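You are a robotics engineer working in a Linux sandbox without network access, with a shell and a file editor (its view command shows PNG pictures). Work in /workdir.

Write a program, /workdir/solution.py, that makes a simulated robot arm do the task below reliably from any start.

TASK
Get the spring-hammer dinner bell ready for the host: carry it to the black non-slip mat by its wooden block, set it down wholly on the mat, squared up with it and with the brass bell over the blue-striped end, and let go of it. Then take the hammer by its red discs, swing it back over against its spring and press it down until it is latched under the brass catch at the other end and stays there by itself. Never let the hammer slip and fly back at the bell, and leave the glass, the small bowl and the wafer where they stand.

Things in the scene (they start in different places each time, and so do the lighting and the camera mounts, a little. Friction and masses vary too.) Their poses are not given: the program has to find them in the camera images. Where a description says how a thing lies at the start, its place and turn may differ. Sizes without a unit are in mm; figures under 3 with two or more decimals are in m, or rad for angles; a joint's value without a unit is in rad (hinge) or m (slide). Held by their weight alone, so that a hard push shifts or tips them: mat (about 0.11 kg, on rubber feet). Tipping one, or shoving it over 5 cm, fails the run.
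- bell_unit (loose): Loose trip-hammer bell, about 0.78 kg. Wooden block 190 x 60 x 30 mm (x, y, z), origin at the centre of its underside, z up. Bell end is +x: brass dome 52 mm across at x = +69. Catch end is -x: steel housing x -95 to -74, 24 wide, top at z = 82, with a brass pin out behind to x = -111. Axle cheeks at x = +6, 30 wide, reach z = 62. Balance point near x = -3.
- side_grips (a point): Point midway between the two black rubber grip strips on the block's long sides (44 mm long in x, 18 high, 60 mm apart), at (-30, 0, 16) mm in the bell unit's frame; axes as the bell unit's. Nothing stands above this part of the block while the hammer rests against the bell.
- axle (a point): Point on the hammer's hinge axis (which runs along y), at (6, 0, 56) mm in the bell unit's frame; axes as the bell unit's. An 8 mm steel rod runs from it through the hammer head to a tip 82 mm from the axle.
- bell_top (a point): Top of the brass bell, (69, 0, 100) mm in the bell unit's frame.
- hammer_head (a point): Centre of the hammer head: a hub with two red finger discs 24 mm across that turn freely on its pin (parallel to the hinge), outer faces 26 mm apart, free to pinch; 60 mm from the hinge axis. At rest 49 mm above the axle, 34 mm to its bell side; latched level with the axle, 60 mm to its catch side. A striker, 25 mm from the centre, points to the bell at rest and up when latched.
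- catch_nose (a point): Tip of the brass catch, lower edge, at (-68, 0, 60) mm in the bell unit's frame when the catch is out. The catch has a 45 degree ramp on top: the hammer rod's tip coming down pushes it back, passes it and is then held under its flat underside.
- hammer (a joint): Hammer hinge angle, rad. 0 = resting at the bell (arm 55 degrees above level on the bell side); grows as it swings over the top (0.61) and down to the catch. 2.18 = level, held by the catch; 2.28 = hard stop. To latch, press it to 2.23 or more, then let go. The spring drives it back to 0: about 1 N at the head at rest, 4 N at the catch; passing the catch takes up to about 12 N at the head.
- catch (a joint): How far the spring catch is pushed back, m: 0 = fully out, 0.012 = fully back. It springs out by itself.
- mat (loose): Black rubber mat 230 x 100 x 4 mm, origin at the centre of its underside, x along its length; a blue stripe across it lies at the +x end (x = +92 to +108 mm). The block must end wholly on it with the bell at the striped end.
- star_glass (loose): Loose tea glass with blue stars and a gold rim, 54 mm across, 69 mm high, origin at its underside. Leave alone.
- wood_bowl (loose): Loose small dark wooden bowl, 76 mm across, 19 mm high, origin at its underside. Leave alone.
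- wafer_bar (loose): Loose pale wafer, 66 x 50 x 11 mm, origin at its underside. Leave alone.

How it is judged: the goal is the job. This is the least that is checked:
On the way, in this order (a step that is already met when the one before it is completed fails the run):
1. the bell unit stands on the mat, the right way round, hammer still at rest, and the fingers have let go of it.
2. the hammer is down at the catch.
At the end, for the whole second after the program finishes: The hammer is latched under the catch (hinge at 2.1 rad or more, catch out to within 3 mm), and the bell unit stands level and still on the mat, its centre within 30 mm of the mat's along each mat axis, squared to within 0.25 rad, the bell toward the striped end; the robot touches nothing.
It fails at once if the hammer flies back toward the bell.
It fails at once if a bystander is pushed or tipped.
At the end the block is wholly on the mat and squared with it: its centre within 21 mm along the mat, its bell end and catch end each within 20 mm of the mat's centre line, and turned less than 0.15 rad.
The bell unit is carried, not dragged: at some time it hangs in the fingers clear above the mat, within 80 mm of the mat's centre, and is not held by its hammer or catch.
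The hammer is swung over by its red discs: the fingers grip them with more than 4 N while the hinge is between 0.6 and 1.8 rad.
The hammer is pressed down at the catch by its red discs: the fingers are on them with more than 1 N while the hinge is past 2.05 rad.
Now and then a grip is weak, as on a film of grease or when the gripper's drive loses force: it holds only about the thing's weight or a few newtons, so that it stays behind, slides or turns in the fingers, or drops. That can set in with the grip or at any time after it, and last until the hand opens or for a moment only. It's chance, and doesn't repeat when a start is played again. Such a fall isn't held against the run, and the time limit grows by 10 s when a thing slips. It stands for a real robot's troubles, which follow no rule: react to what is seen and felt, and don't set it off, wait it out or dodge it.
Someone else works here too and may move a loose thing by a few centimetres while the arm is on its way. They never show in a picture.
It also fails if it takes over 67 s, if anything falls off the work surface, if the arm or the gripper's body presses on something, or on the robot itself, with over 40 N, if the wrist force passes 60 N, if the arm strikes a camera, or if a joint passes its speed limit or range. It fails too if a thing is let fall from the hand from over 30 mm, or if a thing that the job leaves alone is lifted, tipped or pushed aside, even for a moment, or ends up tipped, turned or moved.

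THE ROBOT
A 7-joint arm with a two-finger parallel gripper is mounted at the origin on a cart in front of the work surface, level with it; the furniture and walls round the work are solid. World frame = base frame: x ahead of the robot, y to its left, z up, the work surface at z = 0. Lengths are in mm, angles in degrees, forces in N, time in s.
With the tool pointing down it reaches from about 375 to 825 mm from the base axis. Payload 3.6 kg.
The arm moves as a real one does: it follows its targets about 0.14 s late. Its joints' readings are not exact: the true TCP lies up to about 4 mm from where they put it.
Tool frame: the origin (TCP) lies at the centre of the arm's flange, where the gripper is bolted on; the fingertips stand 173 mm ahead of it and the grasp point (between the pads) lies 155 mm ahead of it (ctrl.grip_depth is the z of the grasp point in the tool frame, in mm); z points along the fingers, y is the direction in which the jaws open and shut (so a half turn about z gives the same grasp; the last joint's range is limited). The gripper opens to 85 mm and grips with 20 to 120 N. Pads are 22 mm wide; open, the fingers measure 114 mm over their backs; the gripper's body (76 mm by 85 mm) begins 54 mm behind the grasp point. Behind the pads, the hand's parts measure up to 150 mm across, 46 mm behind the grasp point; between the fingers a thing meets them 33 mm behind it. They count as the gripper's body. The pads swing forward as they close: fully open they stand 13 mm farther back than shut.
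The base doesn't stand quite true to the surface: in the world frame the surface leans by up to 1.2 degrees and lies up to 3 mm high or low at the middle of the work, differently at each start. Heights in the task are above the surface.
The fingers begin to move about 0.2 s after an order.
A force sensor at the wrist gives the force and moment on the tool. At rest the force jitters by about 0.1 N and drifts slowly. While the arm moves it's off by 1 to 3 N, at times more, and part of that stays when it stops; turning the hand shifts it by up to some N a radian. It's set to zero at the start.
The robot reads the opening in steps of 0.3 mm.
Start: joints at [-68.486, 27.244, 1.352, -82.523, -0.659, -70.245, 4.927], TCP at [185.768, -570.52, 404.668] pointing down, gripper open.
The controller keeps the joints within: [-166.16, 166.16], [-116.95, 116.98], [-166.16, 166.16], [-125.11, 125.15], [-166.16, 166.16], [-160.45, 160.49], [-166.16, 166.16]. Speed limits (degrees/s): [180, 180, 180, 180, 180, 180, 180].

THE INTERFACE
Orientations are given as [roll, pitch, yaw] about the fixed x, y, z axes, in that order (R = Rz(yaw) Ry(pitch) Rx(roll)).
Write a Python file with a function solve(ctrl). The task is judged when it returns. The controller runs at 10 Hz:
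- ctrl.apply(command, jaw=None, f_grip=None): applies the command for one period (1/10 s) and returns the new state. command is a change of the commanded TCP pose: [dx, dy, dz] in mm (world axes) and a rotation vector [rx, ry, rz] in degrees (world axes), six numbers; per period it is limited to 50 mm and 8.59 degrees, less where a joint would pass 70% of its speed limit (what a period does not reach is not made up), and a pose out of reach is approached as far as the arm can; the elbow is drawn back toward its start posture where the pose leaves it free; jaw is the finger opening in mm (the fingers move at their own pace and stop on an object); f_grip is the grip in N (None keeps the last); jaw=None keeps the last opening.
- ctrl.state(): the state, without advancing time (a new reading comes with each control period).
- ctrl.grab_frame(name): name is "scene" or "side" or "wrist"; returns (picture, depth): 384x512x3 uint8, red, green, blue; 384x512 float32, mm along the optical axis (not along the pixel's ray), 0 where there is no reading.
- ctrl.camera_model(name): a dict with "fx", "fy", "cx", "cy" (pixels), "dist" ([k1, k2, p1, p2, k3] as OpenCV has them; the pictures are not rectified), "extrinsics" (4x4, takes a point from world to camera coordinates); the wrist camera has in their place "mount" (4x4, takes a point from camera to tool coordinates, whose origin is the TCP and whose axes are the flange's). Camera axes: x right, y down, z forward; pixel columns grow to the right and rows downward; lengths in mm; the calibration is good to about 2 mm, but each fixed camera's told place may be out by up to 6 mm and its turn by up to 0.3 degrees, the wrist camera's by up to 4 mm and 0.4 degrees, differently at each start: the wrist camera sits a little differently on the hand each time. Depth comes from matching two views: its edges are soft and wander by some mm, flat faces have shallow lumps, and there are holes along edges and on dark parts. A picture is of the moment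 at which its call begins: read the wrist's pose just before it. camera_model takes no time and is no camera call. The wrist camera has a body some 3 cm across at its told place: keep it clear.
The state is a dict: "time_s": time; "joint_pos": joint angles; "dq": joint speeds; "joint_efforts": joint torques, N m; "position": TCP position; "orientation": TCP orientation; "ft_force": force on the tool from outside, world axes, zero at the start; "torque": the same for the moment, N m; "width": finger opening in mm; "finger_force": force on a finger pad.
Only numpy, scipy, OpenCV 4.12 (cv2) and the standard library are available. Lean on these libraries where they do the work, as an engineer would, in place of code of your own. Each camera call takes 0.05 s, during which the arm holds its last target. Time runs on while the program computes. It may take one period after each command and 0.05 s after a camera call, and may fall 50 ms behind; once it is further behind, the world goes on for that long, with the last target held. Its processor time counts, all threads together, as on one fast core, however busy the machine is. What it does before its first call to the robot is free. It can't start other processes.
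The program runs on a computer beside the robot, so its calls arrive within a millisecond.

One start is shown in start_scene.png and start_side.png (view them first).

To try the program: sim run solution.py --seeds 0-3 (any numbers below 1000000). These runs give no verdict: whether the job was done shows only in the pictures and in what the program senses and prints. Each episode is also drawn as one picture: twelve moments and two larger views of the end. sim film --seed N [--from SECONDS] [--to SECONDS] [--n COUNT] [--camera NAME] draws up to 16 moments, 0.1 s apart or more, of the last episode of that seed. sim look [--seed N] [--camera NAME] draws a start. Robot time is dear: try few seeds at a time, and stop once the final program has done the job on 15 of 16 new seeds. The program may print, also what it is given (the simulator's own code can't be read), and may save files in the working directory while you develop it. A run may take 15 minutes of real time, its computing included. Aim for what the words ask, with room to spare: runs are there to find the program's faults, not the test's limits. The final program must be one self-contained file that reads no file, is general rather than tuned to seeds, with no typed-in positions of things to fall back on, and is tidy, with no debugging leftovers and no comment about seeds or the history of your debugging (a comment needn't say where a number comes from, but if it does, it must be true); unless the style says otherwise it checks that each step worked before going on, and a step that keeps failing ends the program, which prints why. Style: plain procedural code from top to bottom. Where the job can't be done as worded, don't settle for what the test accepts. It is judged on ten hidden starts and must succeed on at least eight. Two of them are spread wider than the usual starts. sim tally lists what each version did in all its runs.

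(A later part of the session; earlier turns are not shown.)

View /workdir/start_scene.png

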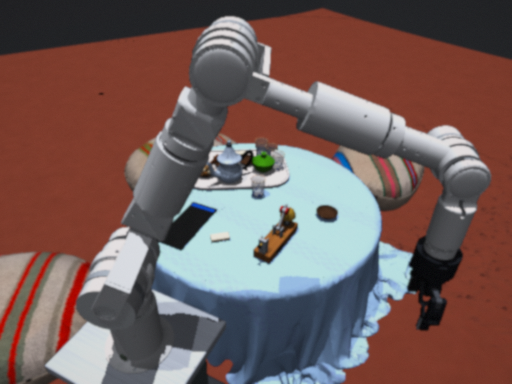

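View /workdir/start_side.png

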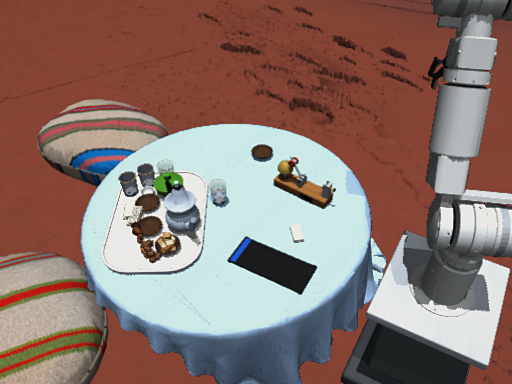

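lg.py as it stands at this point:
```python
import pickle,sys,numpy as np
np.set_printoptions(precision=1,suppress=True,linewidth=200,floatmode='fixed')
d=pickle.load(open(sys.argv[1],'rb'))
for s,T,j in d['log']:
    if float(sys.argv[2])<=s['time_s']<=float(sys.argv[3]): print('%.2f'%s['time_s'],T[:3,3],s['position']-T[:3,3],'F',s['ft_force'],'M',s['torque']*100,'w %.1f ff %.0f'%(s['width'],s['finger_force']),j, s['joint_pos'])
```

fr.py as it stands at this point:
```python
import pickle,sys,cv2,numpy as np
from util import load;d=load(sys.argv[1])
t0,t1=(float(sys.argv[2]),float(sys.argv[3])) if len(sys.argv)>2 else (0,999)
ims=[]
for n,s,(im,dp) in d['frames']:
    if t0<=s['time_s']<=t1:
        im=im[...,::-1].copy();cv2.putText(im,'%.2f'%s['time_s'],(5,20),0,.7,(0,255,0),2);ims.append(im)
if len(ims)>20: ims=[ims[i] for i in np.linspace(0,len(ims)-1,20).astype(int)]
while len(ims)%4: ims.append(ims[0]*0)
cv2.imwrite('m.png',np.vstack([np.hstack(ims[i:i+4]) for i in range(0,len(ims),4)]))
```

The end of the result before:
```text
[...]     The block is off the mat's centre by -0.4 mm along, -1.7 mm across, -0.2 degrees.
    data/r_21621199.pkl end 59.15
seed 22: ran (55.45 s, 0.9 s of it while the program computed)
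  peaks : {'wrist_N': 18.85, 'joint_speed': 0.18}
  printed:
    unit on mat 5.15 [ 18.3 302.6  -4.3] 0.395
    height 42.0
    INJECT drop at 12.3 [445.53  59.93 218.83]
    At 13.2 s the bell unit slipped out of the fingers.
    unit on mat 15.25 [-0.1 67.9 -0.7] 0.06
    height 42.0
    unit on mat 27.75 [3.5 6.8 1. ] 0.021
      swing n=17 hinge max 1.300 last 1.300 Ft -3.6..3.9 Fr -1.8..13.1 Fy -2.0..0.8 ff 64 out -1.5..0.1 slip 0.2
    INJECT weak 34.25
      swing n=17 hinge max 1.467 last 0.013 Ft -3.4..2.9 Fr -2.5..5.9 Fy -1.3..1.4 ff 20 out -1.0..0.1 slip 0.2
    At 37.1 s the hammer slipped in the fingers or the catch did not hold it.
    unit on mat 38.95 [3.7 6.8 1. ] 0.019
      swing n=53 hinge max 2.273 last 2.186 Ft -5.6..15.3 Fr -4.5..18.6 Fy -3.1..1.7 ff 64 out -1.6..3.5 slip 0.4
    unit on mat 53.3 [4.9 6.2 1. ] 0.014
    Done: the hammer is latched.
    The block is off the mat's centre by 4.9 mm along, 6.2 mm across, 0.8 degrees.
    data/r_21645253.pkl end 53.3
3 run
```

```bash
cd /workdir; python3 lg.py data/r_21565780.pkl 12.7 23 | cut -c1-115 | awk 'NR<8||NR>48'; python3 fr.py data/r_21565780.pkl 12.6 22.6; cp m.png m1.png; python3 fr.py data/r_21645253.pkl 12.0 26
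```

View /workdir/m1.png

View /workdir/m.png

```text
12.70 [505.8  68.7 218.6] [-5.7 33.9 -0.0] F [ 0.2 -0.2 -9.2] M [-9.6 19.9 -1.2] w 58.2 ff 98 None [  18.8   31.7  
12.85 [509.3  34.6 219.0] [-3.6 35.7 -0.1] F [-0.7  0.1 -8.9] M [-10.4  19.4  -1.1] w 58.2 ff 98 None [  15.5   31.
13.00 [510.4  -0.4 219.4] [-1.2 35.5 -0.0] F [-0.4  0.6 -7.3] M [-5.3 23.3  0.2] w 58.2 ff 98 68.0 [  11.9   31.9  
13.15 [509.2 -35.2 219.8] [ 1.6 35.7  0.2] F [-0.7 -0.2 -0.6] M [-2.2  2.6 -0.5] w 63.8 ff 0 None [   8.3   31.9   
13.30 [509.1 -69.2 220.2] [ 1.5 35.0  1.1] F [-0.5 -0.0 -0.0] M [ 0.9  8.6 -0.5] w 68.1 ff 0 None [   4.8   32.0   
13.45 [509.1 -69.2 220.2] [0.6 3.1 1.5] F [-0.4 -3.1 -0.3] M [-13.2   2.8  -1.1] w 68.1 ff 0 85.0 [   1.6   32.2   
13.55 [509.1 -69.2 220.2] [ 0.1 -0.9  1.1] F [-0.3  0.8 -0.0] M [ 4.1  3.6 -0.7] w 68.1 ff 0 85.0 [   1.0   32.3   
18.15 [511.8 -15.5 214.3] [-0.2 -0.1  9.7] F [-0.4 -0.5  1.0] M [-1.5  0.6 -0.5] w 85.0 ff 0 None [   5.8   31.5   
18.30 [512.0 -15.4 205.1] [-0.2  0.3  9.7] F [ 0.2 -0.8  0.3] M [ 0.1  1.4 -0.2] w 85.0 ff 0 None [   5.7   32.3   
18.45 [512.1 -15.3 196.7] [-0.1  0.2  9.2] F [-0.3 -0.5  0.5] M [-0.3  1.1 -0.0] w 85.0 ff 0 None [   5.7   33.2   
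18.60 [512.3 -15.2 189.4] [-0.1  0.0  8.0] F [ 0.2  0.1 -0.0] M [-1.1  1.1 -0.8] w 85.0 ff 0 None [   5.6   34.0   
18.75 [512.4 -15.2 183.8] [-0.1 -0.1  6.3] F [-0.6 -0.6 -0.4] M [-0.6  1.2 -0.8] w 85.0 ff 0 None [   5.6   34.8   
18.90 [512.4 -15.2 180.2] [-0.1 -0.1  4.2] F [ 0.0 -0.1 -0.3] M [-0.4  0.9 -0.8] w 85.0 ff 0 None [   5.5   35.3   
19.05 [512.5 -15.2 179.0] [-0.0 -0.0  1.8] F [-0.1 -0.4  0.0] M [-0.2  1.0  0.1] w 85.0 ff 0 None [   5.5   35.7   
19.20 [512.5 -15.2 179.0] [ 0.0 -0.0  0.3] F [-0.1 -0.3 -0.3] M [-0.5  1.4 -0.2] w 85.0 ff 0 None [   5.5   35.9   
19.35 [512.5 -15.2 179.0] [0.0 0.0 0.0] F [-0.2 -0.3  0.1] M [-0.3  1.2 -0.4] w 85.0 ff 0 None [   5.5   35.9   -2.
19.45 [512.5 -15.2 179.0] [ 0.0  0.1 -0.1] F [-0.3 -0.2  0.1] M [-0.2  0.8 -0.5] w 85.0 ff 0 None [   5.5   35.9   
19.55 [512.5 -15.2 179.0] [-0.0  0.1 -0.2] F [-0.2 -0.2 -0.0] M [ 0.5  1.0 -0.1] w 85.0 ff 0 0.0 [   5.5   35.9   -
19.65 [512.5 -15.2 179.0] [-0.1 -0.3 -0.2] F [-0.3 -0.4 -0.2] M [-0.9  1.2 -0.6] w 85.0 ff 0 0.0 [   5.5   35.9   -
19.75 [512.5 -15.2 179.0] [-0.2 -0.4 -0.2] F [-0.1 -0.4 -0.1] M [ 0.2  2.0 -0.4] w 72.9 ff 0 0.0 [   5.6   35.9   -
19.85 [512.5 -15.2 179.0] [-0.2 -0.2 -0.0] F [-3.9 -2.6  8.7] M [-21.5  88.4  -0.1] w 59.5 ff 25 0.0 [   5.6   35.9
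19.95 [512.5 -15.2 179.2] [-0.1 -0.2  0.2] F [-0.9  0.6 21.2] M [30.6 20.3 -1.2] w 58.2 ff 97 0.0 [   5.7   35.9   
20.05 [512.5 -15.2 179.6] [-0.1 -0.2 -0.2] F [-0.6  0.6 20.1] M [28.5 11.2 -2.4] w 58.2 ff 96 0.0 [   5.7   35.9   
20.15 [512.5 -15.2 180.0] [-0.1 -0.2 -0.6] F [-0.2  0.6 18.9] M [29.1  3.2 -2.5] w 58.2 ff 96 0.0 [   5.7   35.9   
20.25 [512.5 -15.2 180.4] [-0.2 -0.2 -1.1] F [-0.5  1.2 11.0] M [ 7.5 -5.0  0.3] w 58.2 ff 98 0.0 [   5.7   35.9   
20.45 [512.5 -15.3 184.3] [-0.3 -0.1 -5.0] F [-0.7  0.5 10.6] M [-6.4 -3.6 -0.5] w 58.2 ff 98 None [   5.7   35.9  
20.55 [512.3 -15.4 180.3] [-0.1  0.0 -0.9] F [ 2.0 -0.2  2.0] M [-19.9 -51.8  -0.3] w 58.2 ff 97 None [   5.7   35.
20.65 [512.8 -15.9 183.4] [-0.8  0.5 -4.0] F [ 2.1 -1.0 -0.1] M [-23.3 -50.5  -1.2] w 58.2 ff 97 None [   5.7   35.
20.80 [513.4 -16.5 186.4] [-2.2  0.6 -5.7] F [ 0.3 -0.5 -7.5] M [-8.6  4.1 -0.9] w 58.2 ff 97 None [   5.6   35.8  
20.95 [513.4 -16.5 186.4] [-1.3  0.2 -2.0] F [-0.1 -1.0 -7.4] M [-11.9   7.1  -2.0] w 58.2 ff 97 None [   5.3   35.
21.10 [513.4 -16.5 186.4] [-0.8  0.1 -0.7] F [-0.3 -0.5 -7.1] M [-8.8 13.1 -0.0] w 58.2 ff 97 None [   5.2   35.3  
21.25 [513.4 -16.5 185.7] [-0.5  0.0  0.3] F [-0.2 -0.3 -7.6] M [-8.5 12.8  0.9] w 58.2 ff 97 None [   5.2   35.3  
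21.35 [513.4 -16.5 185.0] [-0.5  0.0  1.0] F [-1.0 -0.6 -7.4] M [-9.4 18.2 -0.3] w 58.2 ff 97 None [   5.2   35.3  
21.45 [513.4 -16.5 184.3] [-0.2  0.1  1.7] F [-0.7 -0.4 -7.5] M [-8.7 14.6 -0.6] w 58.2 ff 97 None [   5.2   35.3  
21.55 [513.4 -16.5 183.6] [0.1 0.1 2.4] F [-0.6 -0.4 -7.5] M [-9.2 15.0  0.2] w 58.2 ff 97 None [   5.2   35.3   -2
21.65 [513.4 -16.5 182.9] [0.4 0.1 3.1] F [-0.6 -0.5 -7.1] M [-9.0 12.9 -0.4] w 57.9 ff 97 None [   5.2   35.3   -2
21.75 [513.4 -16.5 182.2] [0.5 0.1 2.8] F [-1.2 -0.8 -5.6] M [-8.9  2.5 -1.2] w 57.9 ff 97 None [   5.2   35.4   -2
21.85 [513.4 -16.5 181.5] [0.5 0.1 2.2] F [-0.8 -0.6 -5.4] M [-11.2   2.8  -2.1] w 57.9 ff 97 None [   5.2   35.6  
21.95 [513.4 -16.5 180.8] [0.6 0.2 1.8] F [-1.3 -0.9 -5.5] M [-11.7   2.5  -2.1] w 57.9 ff 97 None [   5.2   35.7  
22.05 [513.4 -16.5 180.1] [0.7 0.2 1.5] F [-2.1 -0.2 -0.4] M [-12.7  14.9  -2.1] w 57.9 ff 97 None [   5.2   35.8  
22.15 [513.4 -16.5 181.7] [ 0.7  0.1 -0.1] F [-3.0  1.3  3.8] M [ 6.5 27.8 -0.6] w 57.9 ff 98 None [   5.2   35.8  
22.25 [513.4 -16.5 181.7] [ 0.7  0.2 -0.1] F [-2.1  1.1  2.2] M [ 4.7 13.7 -1.3] w 57.9 ff 98 85.0 [   5.2   35.8  
22.35 [513.4 -16.5 181.7] [ 0.7  0.2 -0.1] F [-1.4  0.8  0.9] M [ 9.1  2.8 -2.0] w 57.9 ff 98 85.0 [   5.3   35.8  
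22.45 [513.4 -16.5 181.7] [ 0.9 -0.7 -0.1] F [ 0.1 -0.6 -1.0] M [-0.4 -0.0 -0.8] w 70.8 ff 0 85.0 [   5.2   35.8   
22.55 [513.4 -16.5 181.7] [ 0.9 -0.7 -0.1] F [-0.2 -0.4  0.1] M [-1.1  2.3 -0.3] w 83.9 ff 0 85.0 [   5.2   35.8   
22.65 [513.4 -16.5 184.2] [ 0.7 -0.4 -2.5] F [-0.1 -0.1  0.0] M [ 0.4  0.2 -0.2] w 85.0 ff 0 None [   5.3   35.8   
22.75 [513.4 -16.5 191.4] [-0.2 -0.3 -9.3] F [-0.5 -0.5 -1.2] M [-0.7  1.6 -0.6] w 85.0 ff 0 None [   5.3   35.8   
22.85 [513.4 -16.5 202.9] [ -1.4  -0.2 -15.4] F [-0.3 -0.1 -0.8] M [-0.3  2.0 -0.7] w 85.0 ff 0 None [   5.4   35.2
22.95 [513.4 -16.5 217.6] [ -1.2   0.0 -19.3] F [ 0.3  0.5 -0.9] M [ 0.4  1.1 -0.9] w 85.0 ff 0 None [   5.5   34.1
```

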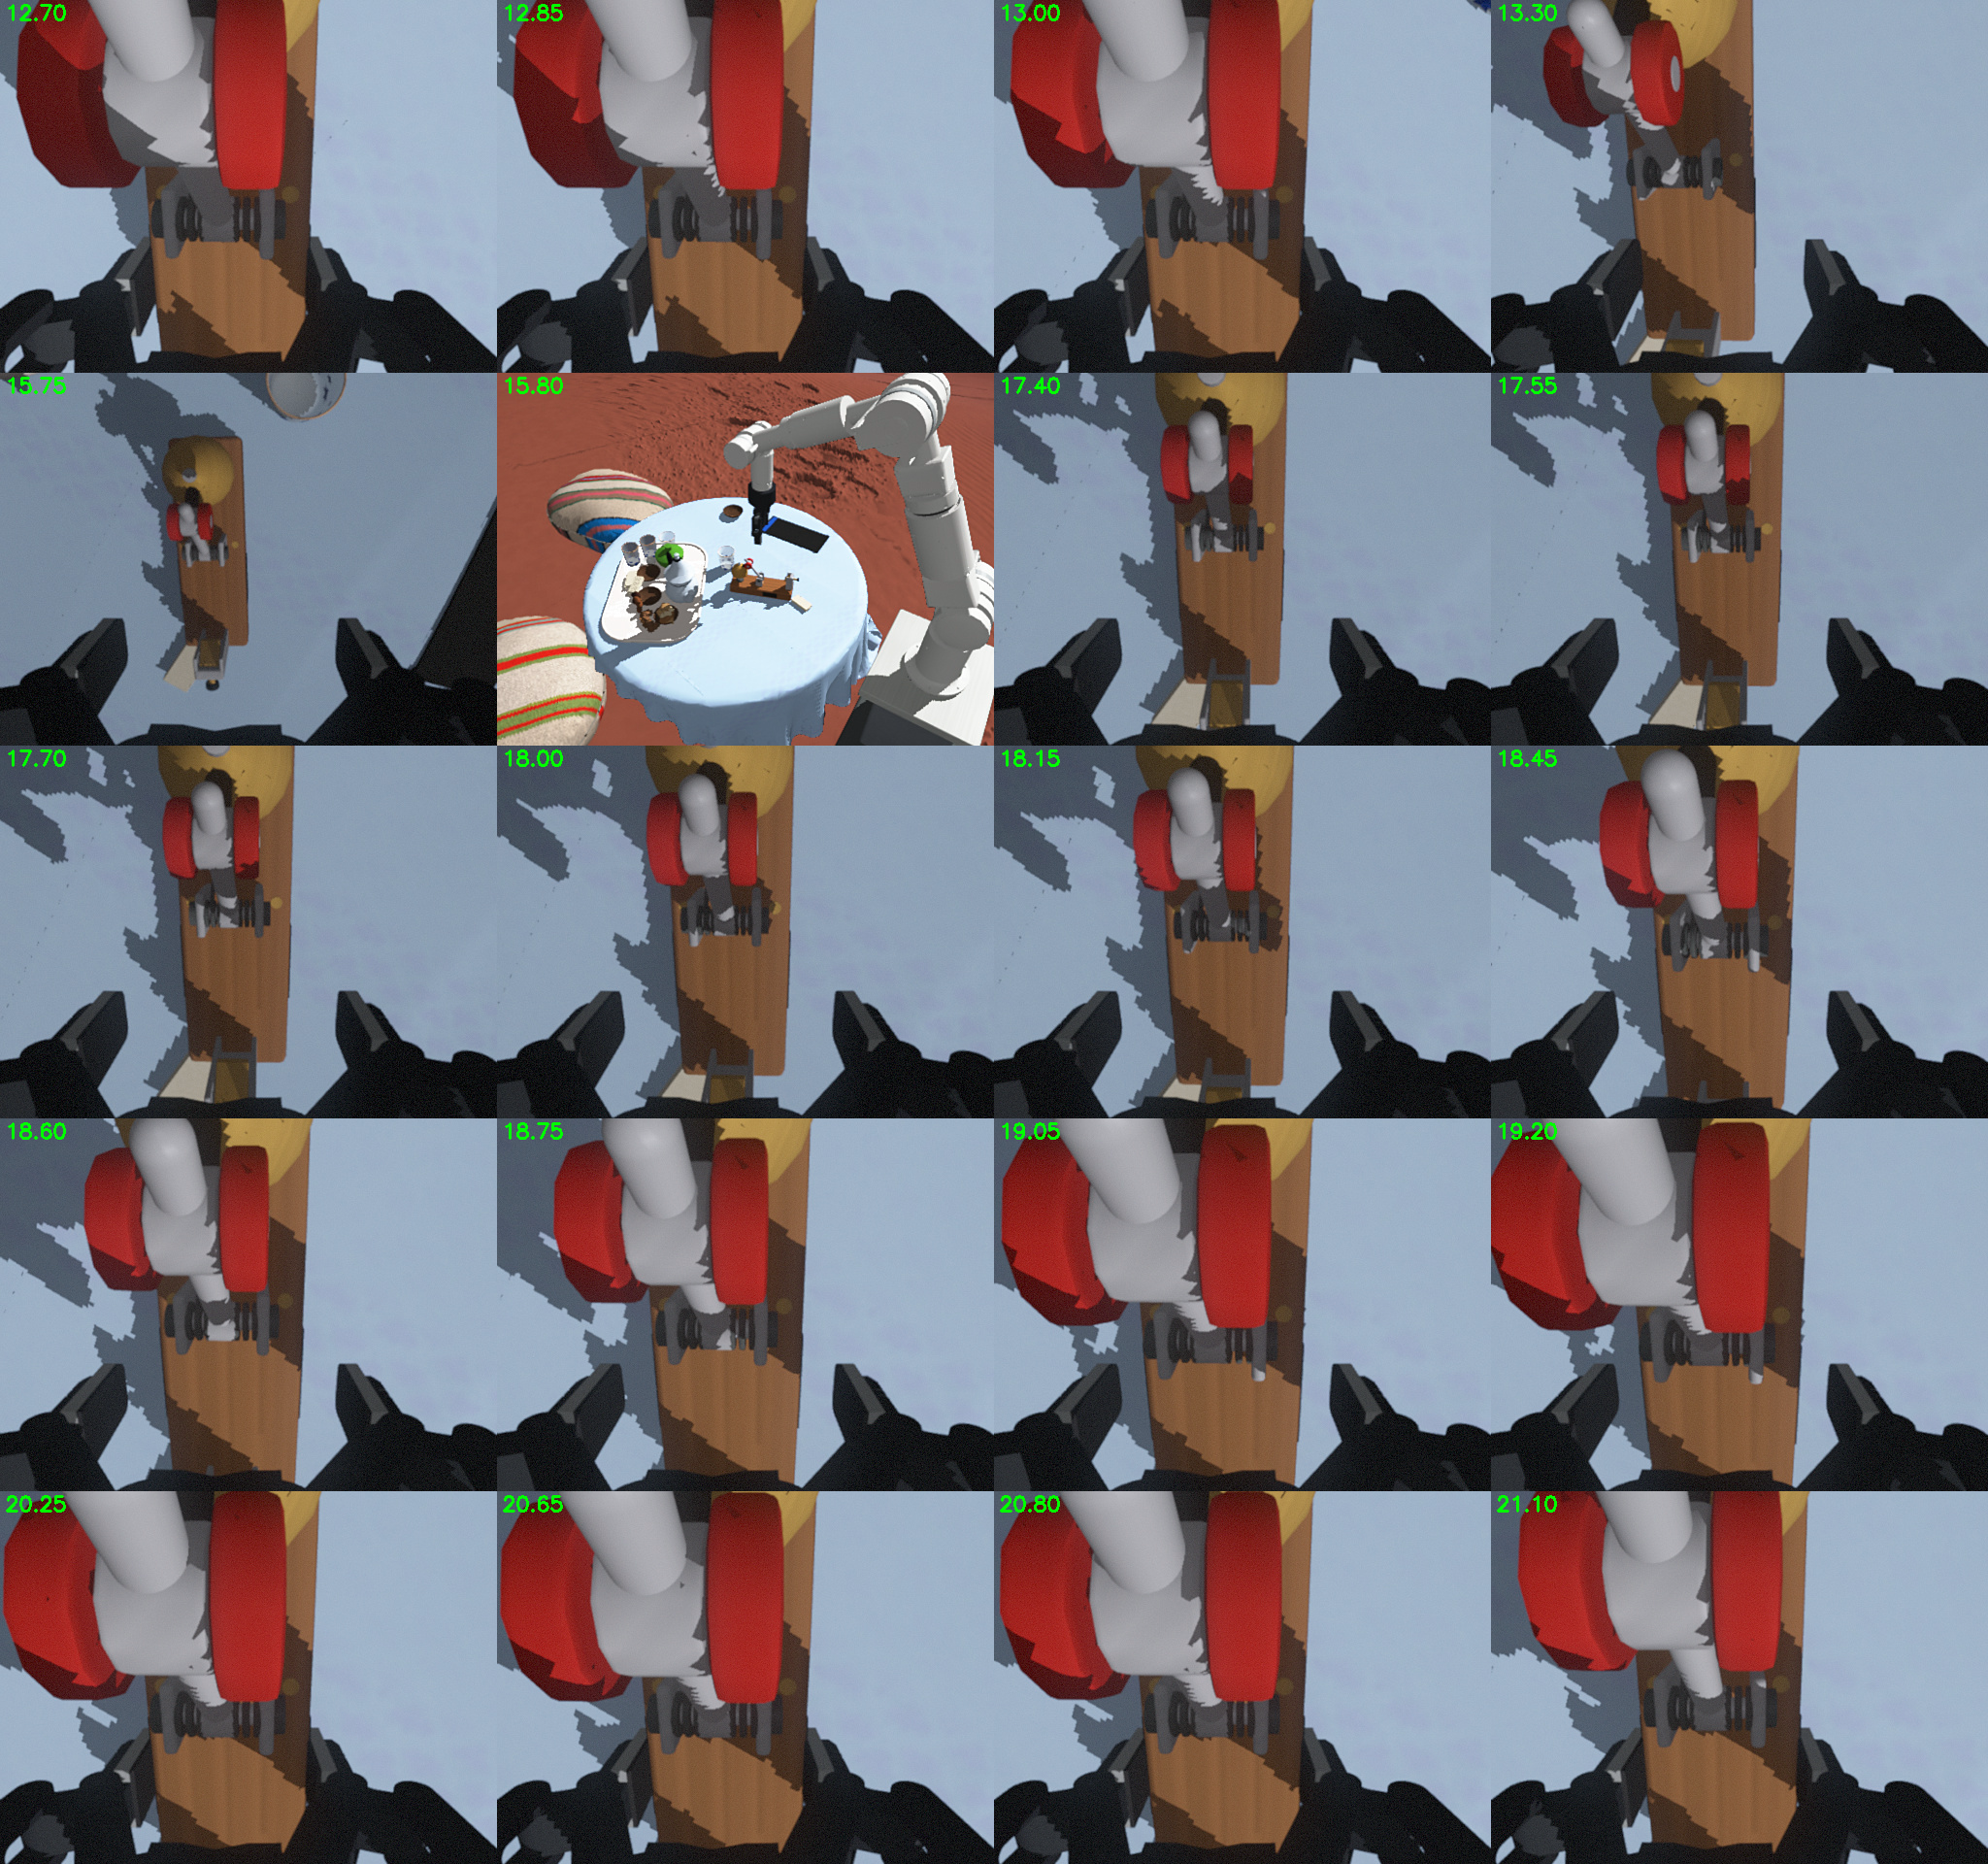

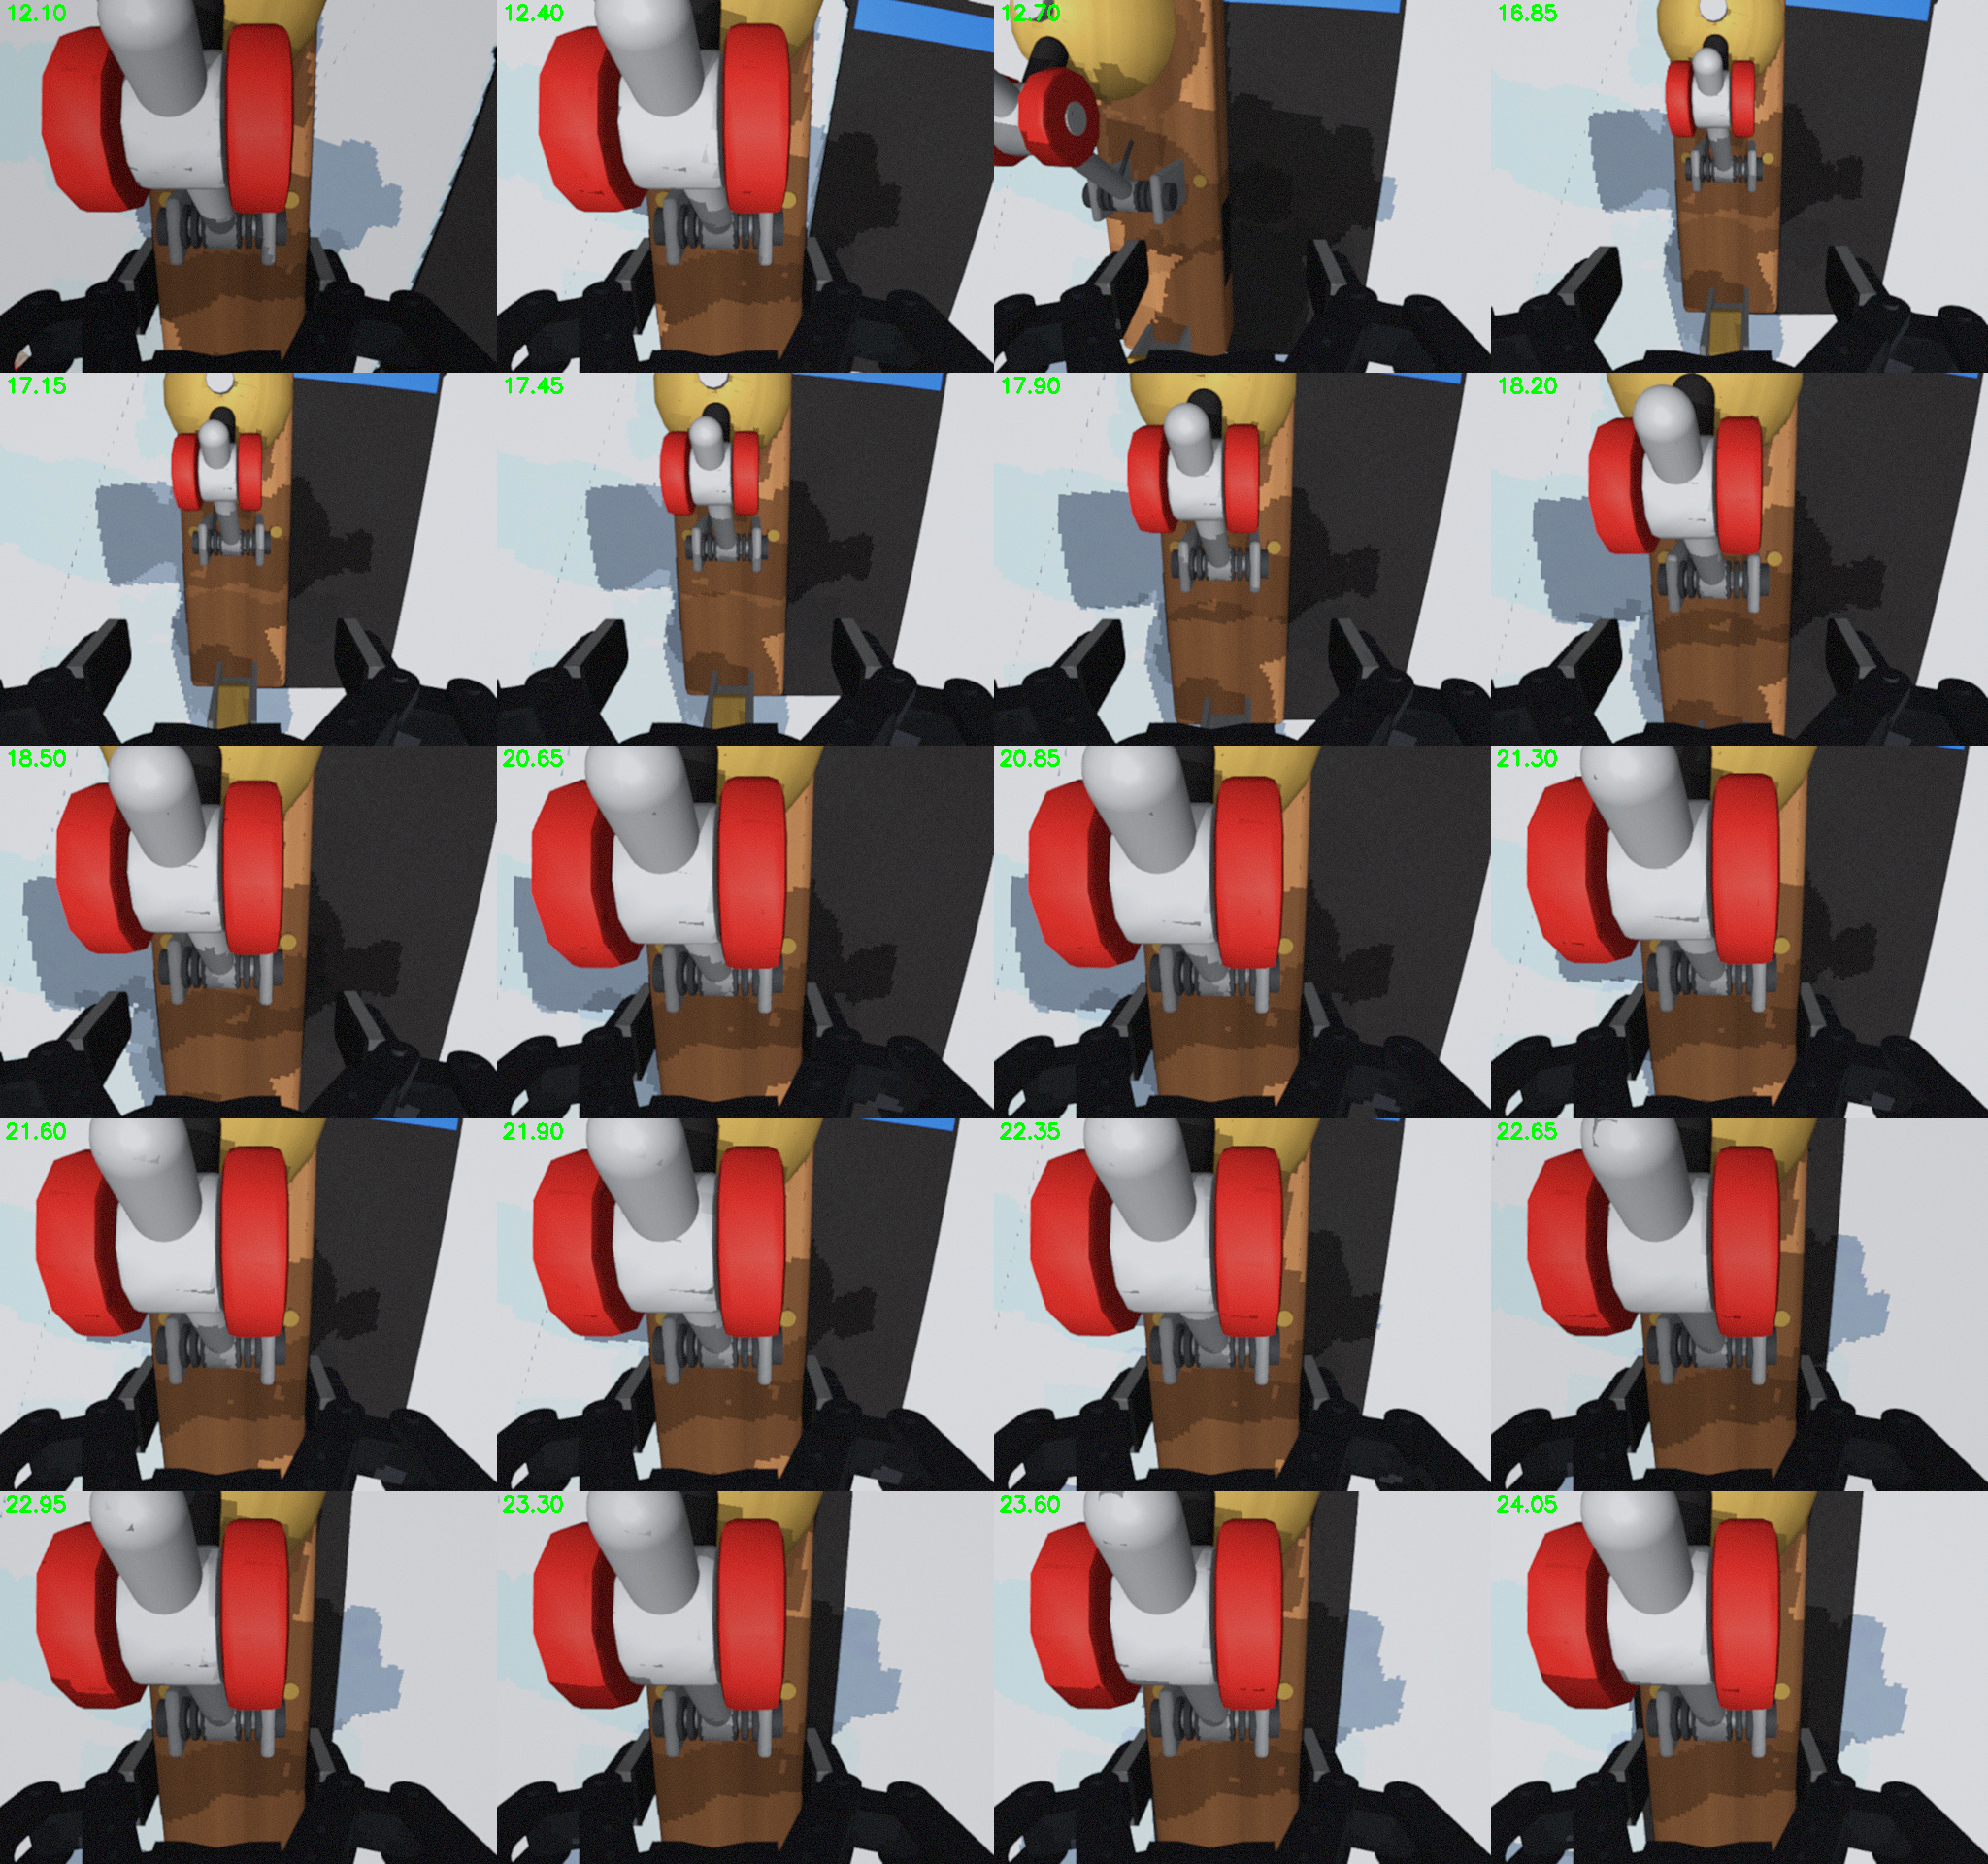

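```bash
cd /workdir; grep -A130 "unit on mat 38.95" o.txt | head -45; python3 lg.py data/r_21645253.pkl 41.5 44 | cut -c1-125
```

```text
    unit on mat 38.95 [3.7 6.8 1. ] 0.019
      0.01 -0.001 Ft -1.7 Fr 3.5 Fy 0.1 ff 65 out -0.1 0.0 [0. 0. 0.]
      0.03 0.000 Ft -1.2 Fr 6.6 Fy 0.1 ff 65 out -0.0 0.0 [0.  0.  0.1]
      0.06 0.002 Ft -1.4 Fr 12.1 Fy -0.5 ff 66 out 0.2 0.0 [0.  0.  0.3]
      0.11 0.025 Ft 1.6 Fr 7.0 Fy -0.2 ff 65 out 0.3 0.0 [-0.  -0.   0.2]
      0.17 0.079 Ft 2.2 Fr 1.0 Fy 0.2 ff 64 out 0.1 0.0 [ 0. -0. -0.]
      0.24 0.159 Ft 2.1 Fr -1.7 Fy 0.6 ff 64 out -0.2 0.0 [-0.   0.  -0.1]
      0.32 0.242 Ft 1.9 Fr -3.6 Fy 0.5 ff 64 out -0.6 0.0 [ 0.1 -0.  -0.2]
      0.41 0.324 Ft 2.2 Fr -3.9 Fy 0.7 ff 64 out -1.1 0.0 [-0.  0.  0.]
      0.51 0.402 Ft 2.5 Fr -1.3 Fy -0.0 ff 64 out -1.5 0.0 [ 0.  0. -0.]
      0.61 0.488 Ft 2.6 Fr 4.0 Fy 0.1 ff 65 out -1.6 0.0 [ 0. -0.  0.]
      0.72 0.580 Ft 3.3 Fr 10.2 Fy -0.2 ff 66 out -1.5 0.0 [0.2 0.  0.2]
      0.84 0.682 Ft 3.9 Fr 15.9 Fy 0.4 ff 67 out -1.2 0.0 [0.1 0.  0.2]
      0.95 0.821 Ft 4.0 Fr 16.9 Fy 0.1 ff 67 out -0.8 0.0 [0.  0.  0.4]
      1.06 0.945 Ft 3.4 Fr 18.6 Fy 0.8 ff 67 out -0.4 0.0 [-0.1  0.   0.3]
      1.18 1.071 Ft 3.5 Fr 17.9 Fy 1.5 ff 67 out 0.1 0.0 [-0.1  0.   0.4]
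      1.29 1.192 Ft 3.9 Fr 15.7 Fy 1.3 ff 66 out 0.5 0.0 [-0.2 -0.   0.3]
      1.39 1.301 Ft 3.7 Fr 12.1 Fy 1.7 ff 66 out 0.8 0.0 [ 0.  -0.   0.2]
      1.49 1.406 Ft 3.0 Fr 9.8 Fy 0.9 ff 66 out 1.0 0.0 [-0.1  0.   0.1]
      1.58 1.494 Ft 3.2 Fr 7.3 Fy 1.2 ff 65 out 1.2 0.0 [-0.2  0.   0.1]
      1.66 1.560 Ft 2.7 Fr 5.6 Fy 0.9 ff 65 out 1.3 0.0 [-0.  -0.   0.1]
      1.73 1.623 Ft 2.8 Fr 5.6 Fy 1.1 ff 65 out 1.4 0.0 [-0.  -0.   0.1]
      1.79 1.693 Ft 2.9 Fr 5.3 Fy 1.1 ff 65 out 1.6 0.0 [-0.1  0.   0.2]
      1.84 1.754 Ft 3.4 Fr 5.6 Fy 1.5 ff 65 out 1.7 0.0 [-0.1  0.   0.1]
      1.87 1.804 Ft 2.9 Fr 5.7 Fy 1.5 ff 65 out 1.9 0.0 [-0.1 -0.   0.2]
      1.89 1.843 Ft 3.2 Fr 6.0 Fy 1.2 ff 65 out 2.1 0.0 [-0.1  0.   0.1]
      1.90 1.874 Ft 3.1 Fr 5.4 Fy 1.3 ff 65 out 2.3 0.0 [-0.1  0.   0.2]
      1.92 1.895 Ft 3.2 Fr 5.3 Fy -0.0 ff 65 out 2.5 0.0 [-0.1  0.   0.1]
      1.95 1.920 Ft 3.1 Fr 4.6 Fy -0.8 ff 65 out 2.7 0.0 [-0.2  0.   0.1]
      1.97 1.946 Ft 3.3 Fr 4.2 Fy -1.8 ff 65 out 2.8 -0.0 [-0.1 -0.   0.1]
      2.00 1.968 Ft 2.9 Fr 3.4 Fy -2.2 ff 65 out 2.9 -0.0 [-0.1 -0.   0.2]
      2.02 1.989 Ft 6.8 Fr 3.6 Fy -1.5 ff 65 out 3.1 -0.0 [-0.1  0.   0.2]
      2.05 2.013 Ft 7.2 Fr 3.5 Fy -1.9 ff 65 out 3.2 -0.0 [-0.   0.   0.1]
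      2.07 2.035 Ft 8.2 Fr 3.2 Fy -1.6 ff 66 out 3.3 -0.1 [-0.1  0.   0.3]
      2.10 2.065 Ft 4.9 Fr 2.3 Fy -2.1 ff 65 out 3.4 -0.1 [-0.1  0.   0.1]
      2.12 2.092 Ft 4.2 Fr 1.1 Fy -2.2 ff 65 out 3.5 -0.1 [0.1 0.  0.1]
      2.15 2.120 Ft 3.5 Fr 1.2 Fy -2.7 ff 65 out 3.5 -0.1 [-0.  -0.   0.1]
      2.17 2.152 Ft -1.7 Fr -0.1 Fy -3.1 ff 64 out 3.5 -0.2 [-0.  0.  0.]
      2.20 2.171 Ft 3.4 Fr -0.5 Fy -2.0 ff 65 out 3.5 -0.2 [-0.1  0.   0.1]
      2.22 2.196 Ft 3.4 Fr -1.5 Fy -1.8 ff 65 out 3.4 -0.2 [-0.1  0.   0.1]
      2.25 2.221 Ft 3.5 Fr -2.8 Fy -1.9 ff 65 out 3.3 -0.3 [ 0.  -0.   0.1]
      2.27 2.247 Ft 3.8 Fr -4.1 Fy -1.9 ff 65 out 3.1 -0.3 [-0.   0.   0.1]
      2.30 2.266 Ft 8.8 Fr -4.5 Fy -1.1 ff 66 out 3.0 -0.3 [ 0.  -0.   0.2]
      2.20 2.273 Ft 15.3 Fr -4.4 Fy 0.1 ff 66 out 2.8 -0.3 [0.1 0.  0.3]
      2.20 2.257 Ft 3.1 Fr -2.8 Fy 0.3 ff 65 out 2.7 -0.3 [0.1 0.  0.1]
41.55 [543.7 -33.7 263.4] [-0.0 -0.0  0.4] F [0.0 0.1 0.3] M [  2.7 -11.8   0.5] w 52.0 ff 0 None [  2.6  33.0  -1.4 -97.2  -
41.70 [543.7 -33.7 263.4] [ 0.0 -0.0  0.1] F [ 0.2 -0.2  0.3] M [  2.4 -11.9  -0.7] w 52.0 ff 0 None [  2.6  33.0  -1.4 -97.2
41.80 [543.7 -33.7 263.4] [0.0 0.0 0.1] F [-0.0 -0.2  0.3] M [  2.4 -12.5  -0.2] w 52.0 ff 0 None [  2.6  33.0  -1.4 -97.2  -
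41.90 [543.7 -33.7 263.4] [0.0 0.0 0.0] F [ 0.1 -0.5  0.4] M [  2.4 -12.9  -0.3] w 52.0 ff 0 None [  2.6  33.0  -1.4 -97.2  -
42.00 [543.7 -33.7 263.4] [0.0 0.1 0.0] F [0.1 0.0 0.5] M [  3.8 -12.2  -0.4] w 52.0 ff 0 None [  2.6  33.0  -1.4 -97.2  -0.7
42.10 [543.7 -33.7 263.4] [0.0 0.1 0.0] F [ 0.1 -0.2  0.3] M [  3.1 -12.0  -0.1] w 52.0 ff 0 0.0 [  2.6  33.0  -1.4 -97.2  -0
42.20 [543.7 -33.7 263.4] [0.0 0.1 0.0] F [-0.1  0.1  0.2] M [  2.5 -12.4  -0.1] w 52.0 ff 0 0.0 [  2.6  33.0  -1.4 -97.2  -0
42.30 [543.7 -33.7 263.4] [0.0 0.1 0.0] F [ 0.2 -0.0  0.2] M [  2.6 -12.5  -0.3] w 38.9 ff 0 0.0 [  2.6  33.0  -1.4 -97.2  -0
42.40 [543.7 -33.7 263.4] [0.1 0.0 0.1] F [-0.0 -1.1  1.5] M [-11.7   4.9   1.3] w 25.5 ff 30 0.0 [  2.6  33.0  -1.4 -97.2  -
42.50 [543.7 -33.7 263.4] [ 0.1 -0.0  0.1] F [ 0.7 -0.1  4.0] M [  2.1 -10.9  -1.0] w 24.9 ff 65 0.0 [  2.6  33.0  -1.4 -97.2
42.60 [543.7 -33.7 263.5] [ 0.1 -0.0  0.0] F [0.8 0.2 4.0] M [  5.7 -12.0  -1.4] w 24.9 ff 65 0.0 [  2.6  33.0  -1.4 -97.2  -
42.70 [543.7 -33.7 263.5] [ 0.1 -0.0 -0.0] F [0.8 0.4 4.0] M [  8.4 -12.0  -2.3] w 24.9 ff 65 0.0 [  2.6  33.0  -1.4 -97.2  -
42.80 [543.7 -33.7 263.6] [ 0.1 -0.0 -0.1] F [0.5 0.2 4.4] M [ 2.6 -9.1 -3.3] w 24.9 ff 65 0.0 [  2.6  33.0  -1.4 -97.2  -0.8
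42.90 [543.3 -33.7 263.6] [ 0.5  0.0 -0.1] F [ 0.7 -0.1  4.3] M [ 4.7 -9.8 -4.2] w 24.9 ff 65 None [  2.6  33.0  -1.4 -97.2  
43.05 [542.3 -33.9 264.2] [ 1.4  0.2 -0.8] F [2.9 0.2 6.5] M [  7.6 -41.4  -5.2] w 24.9 ff 65 None [  2.6  33.0  -1.4 -97.2  
43.20 [540.6 -34.1 265.4] [ 3.0  0.5 -2.1] F [ 5.9  0.1 11.2] M [ -2.3 -78.0  -3.3] w 24.9 ff 66 None [  2.6  33.0  -1.4 -97.
43.35 [538.3 -34.4 267.0] [ 3.8  0.9 -3.5] F [5.3 0.3 5.4] M [ -0.8 -85.9   1.2] w 24.9 ff 65 None [  2.6  32.8  -1.3 -97.5  
43.50 [535.2 -34.8 268.7] [ 3.8  1.3 -4.7] F [2.5 0.3 0.1] M [  7.0 -46.3   0.5] w 24.9 ff 64 None [  2.6  32.6  -1.4 -97.9  
43.65 [531.2 -35.4 270.2] [ 4.0  1.1 -3.6] F [ 1.2  0.6 -2.1] M [ 13.2 -30.2   1.4] w 24.9 ff 64 None [  2.6  32.1  -1.5 -98.
43.80 [526.6 -36.0 271.5] [ 4.4  1.0 -2.5] F [ 0.6  0.3 -3.6] M [ 12.4 -27.1   1.1] w 24.9 ff 64 None [  2.7  31.5  -1.7 -98.
43.95 [521.3 -36.7 272.4] [ 5.2  0.8 -1.5] F [ 1.0  0.5 -3.9] M [ 16.9 -32.1  -3.2] w 24.9 ff 64 None [  2.7  31.0  -1.8 -99.
```

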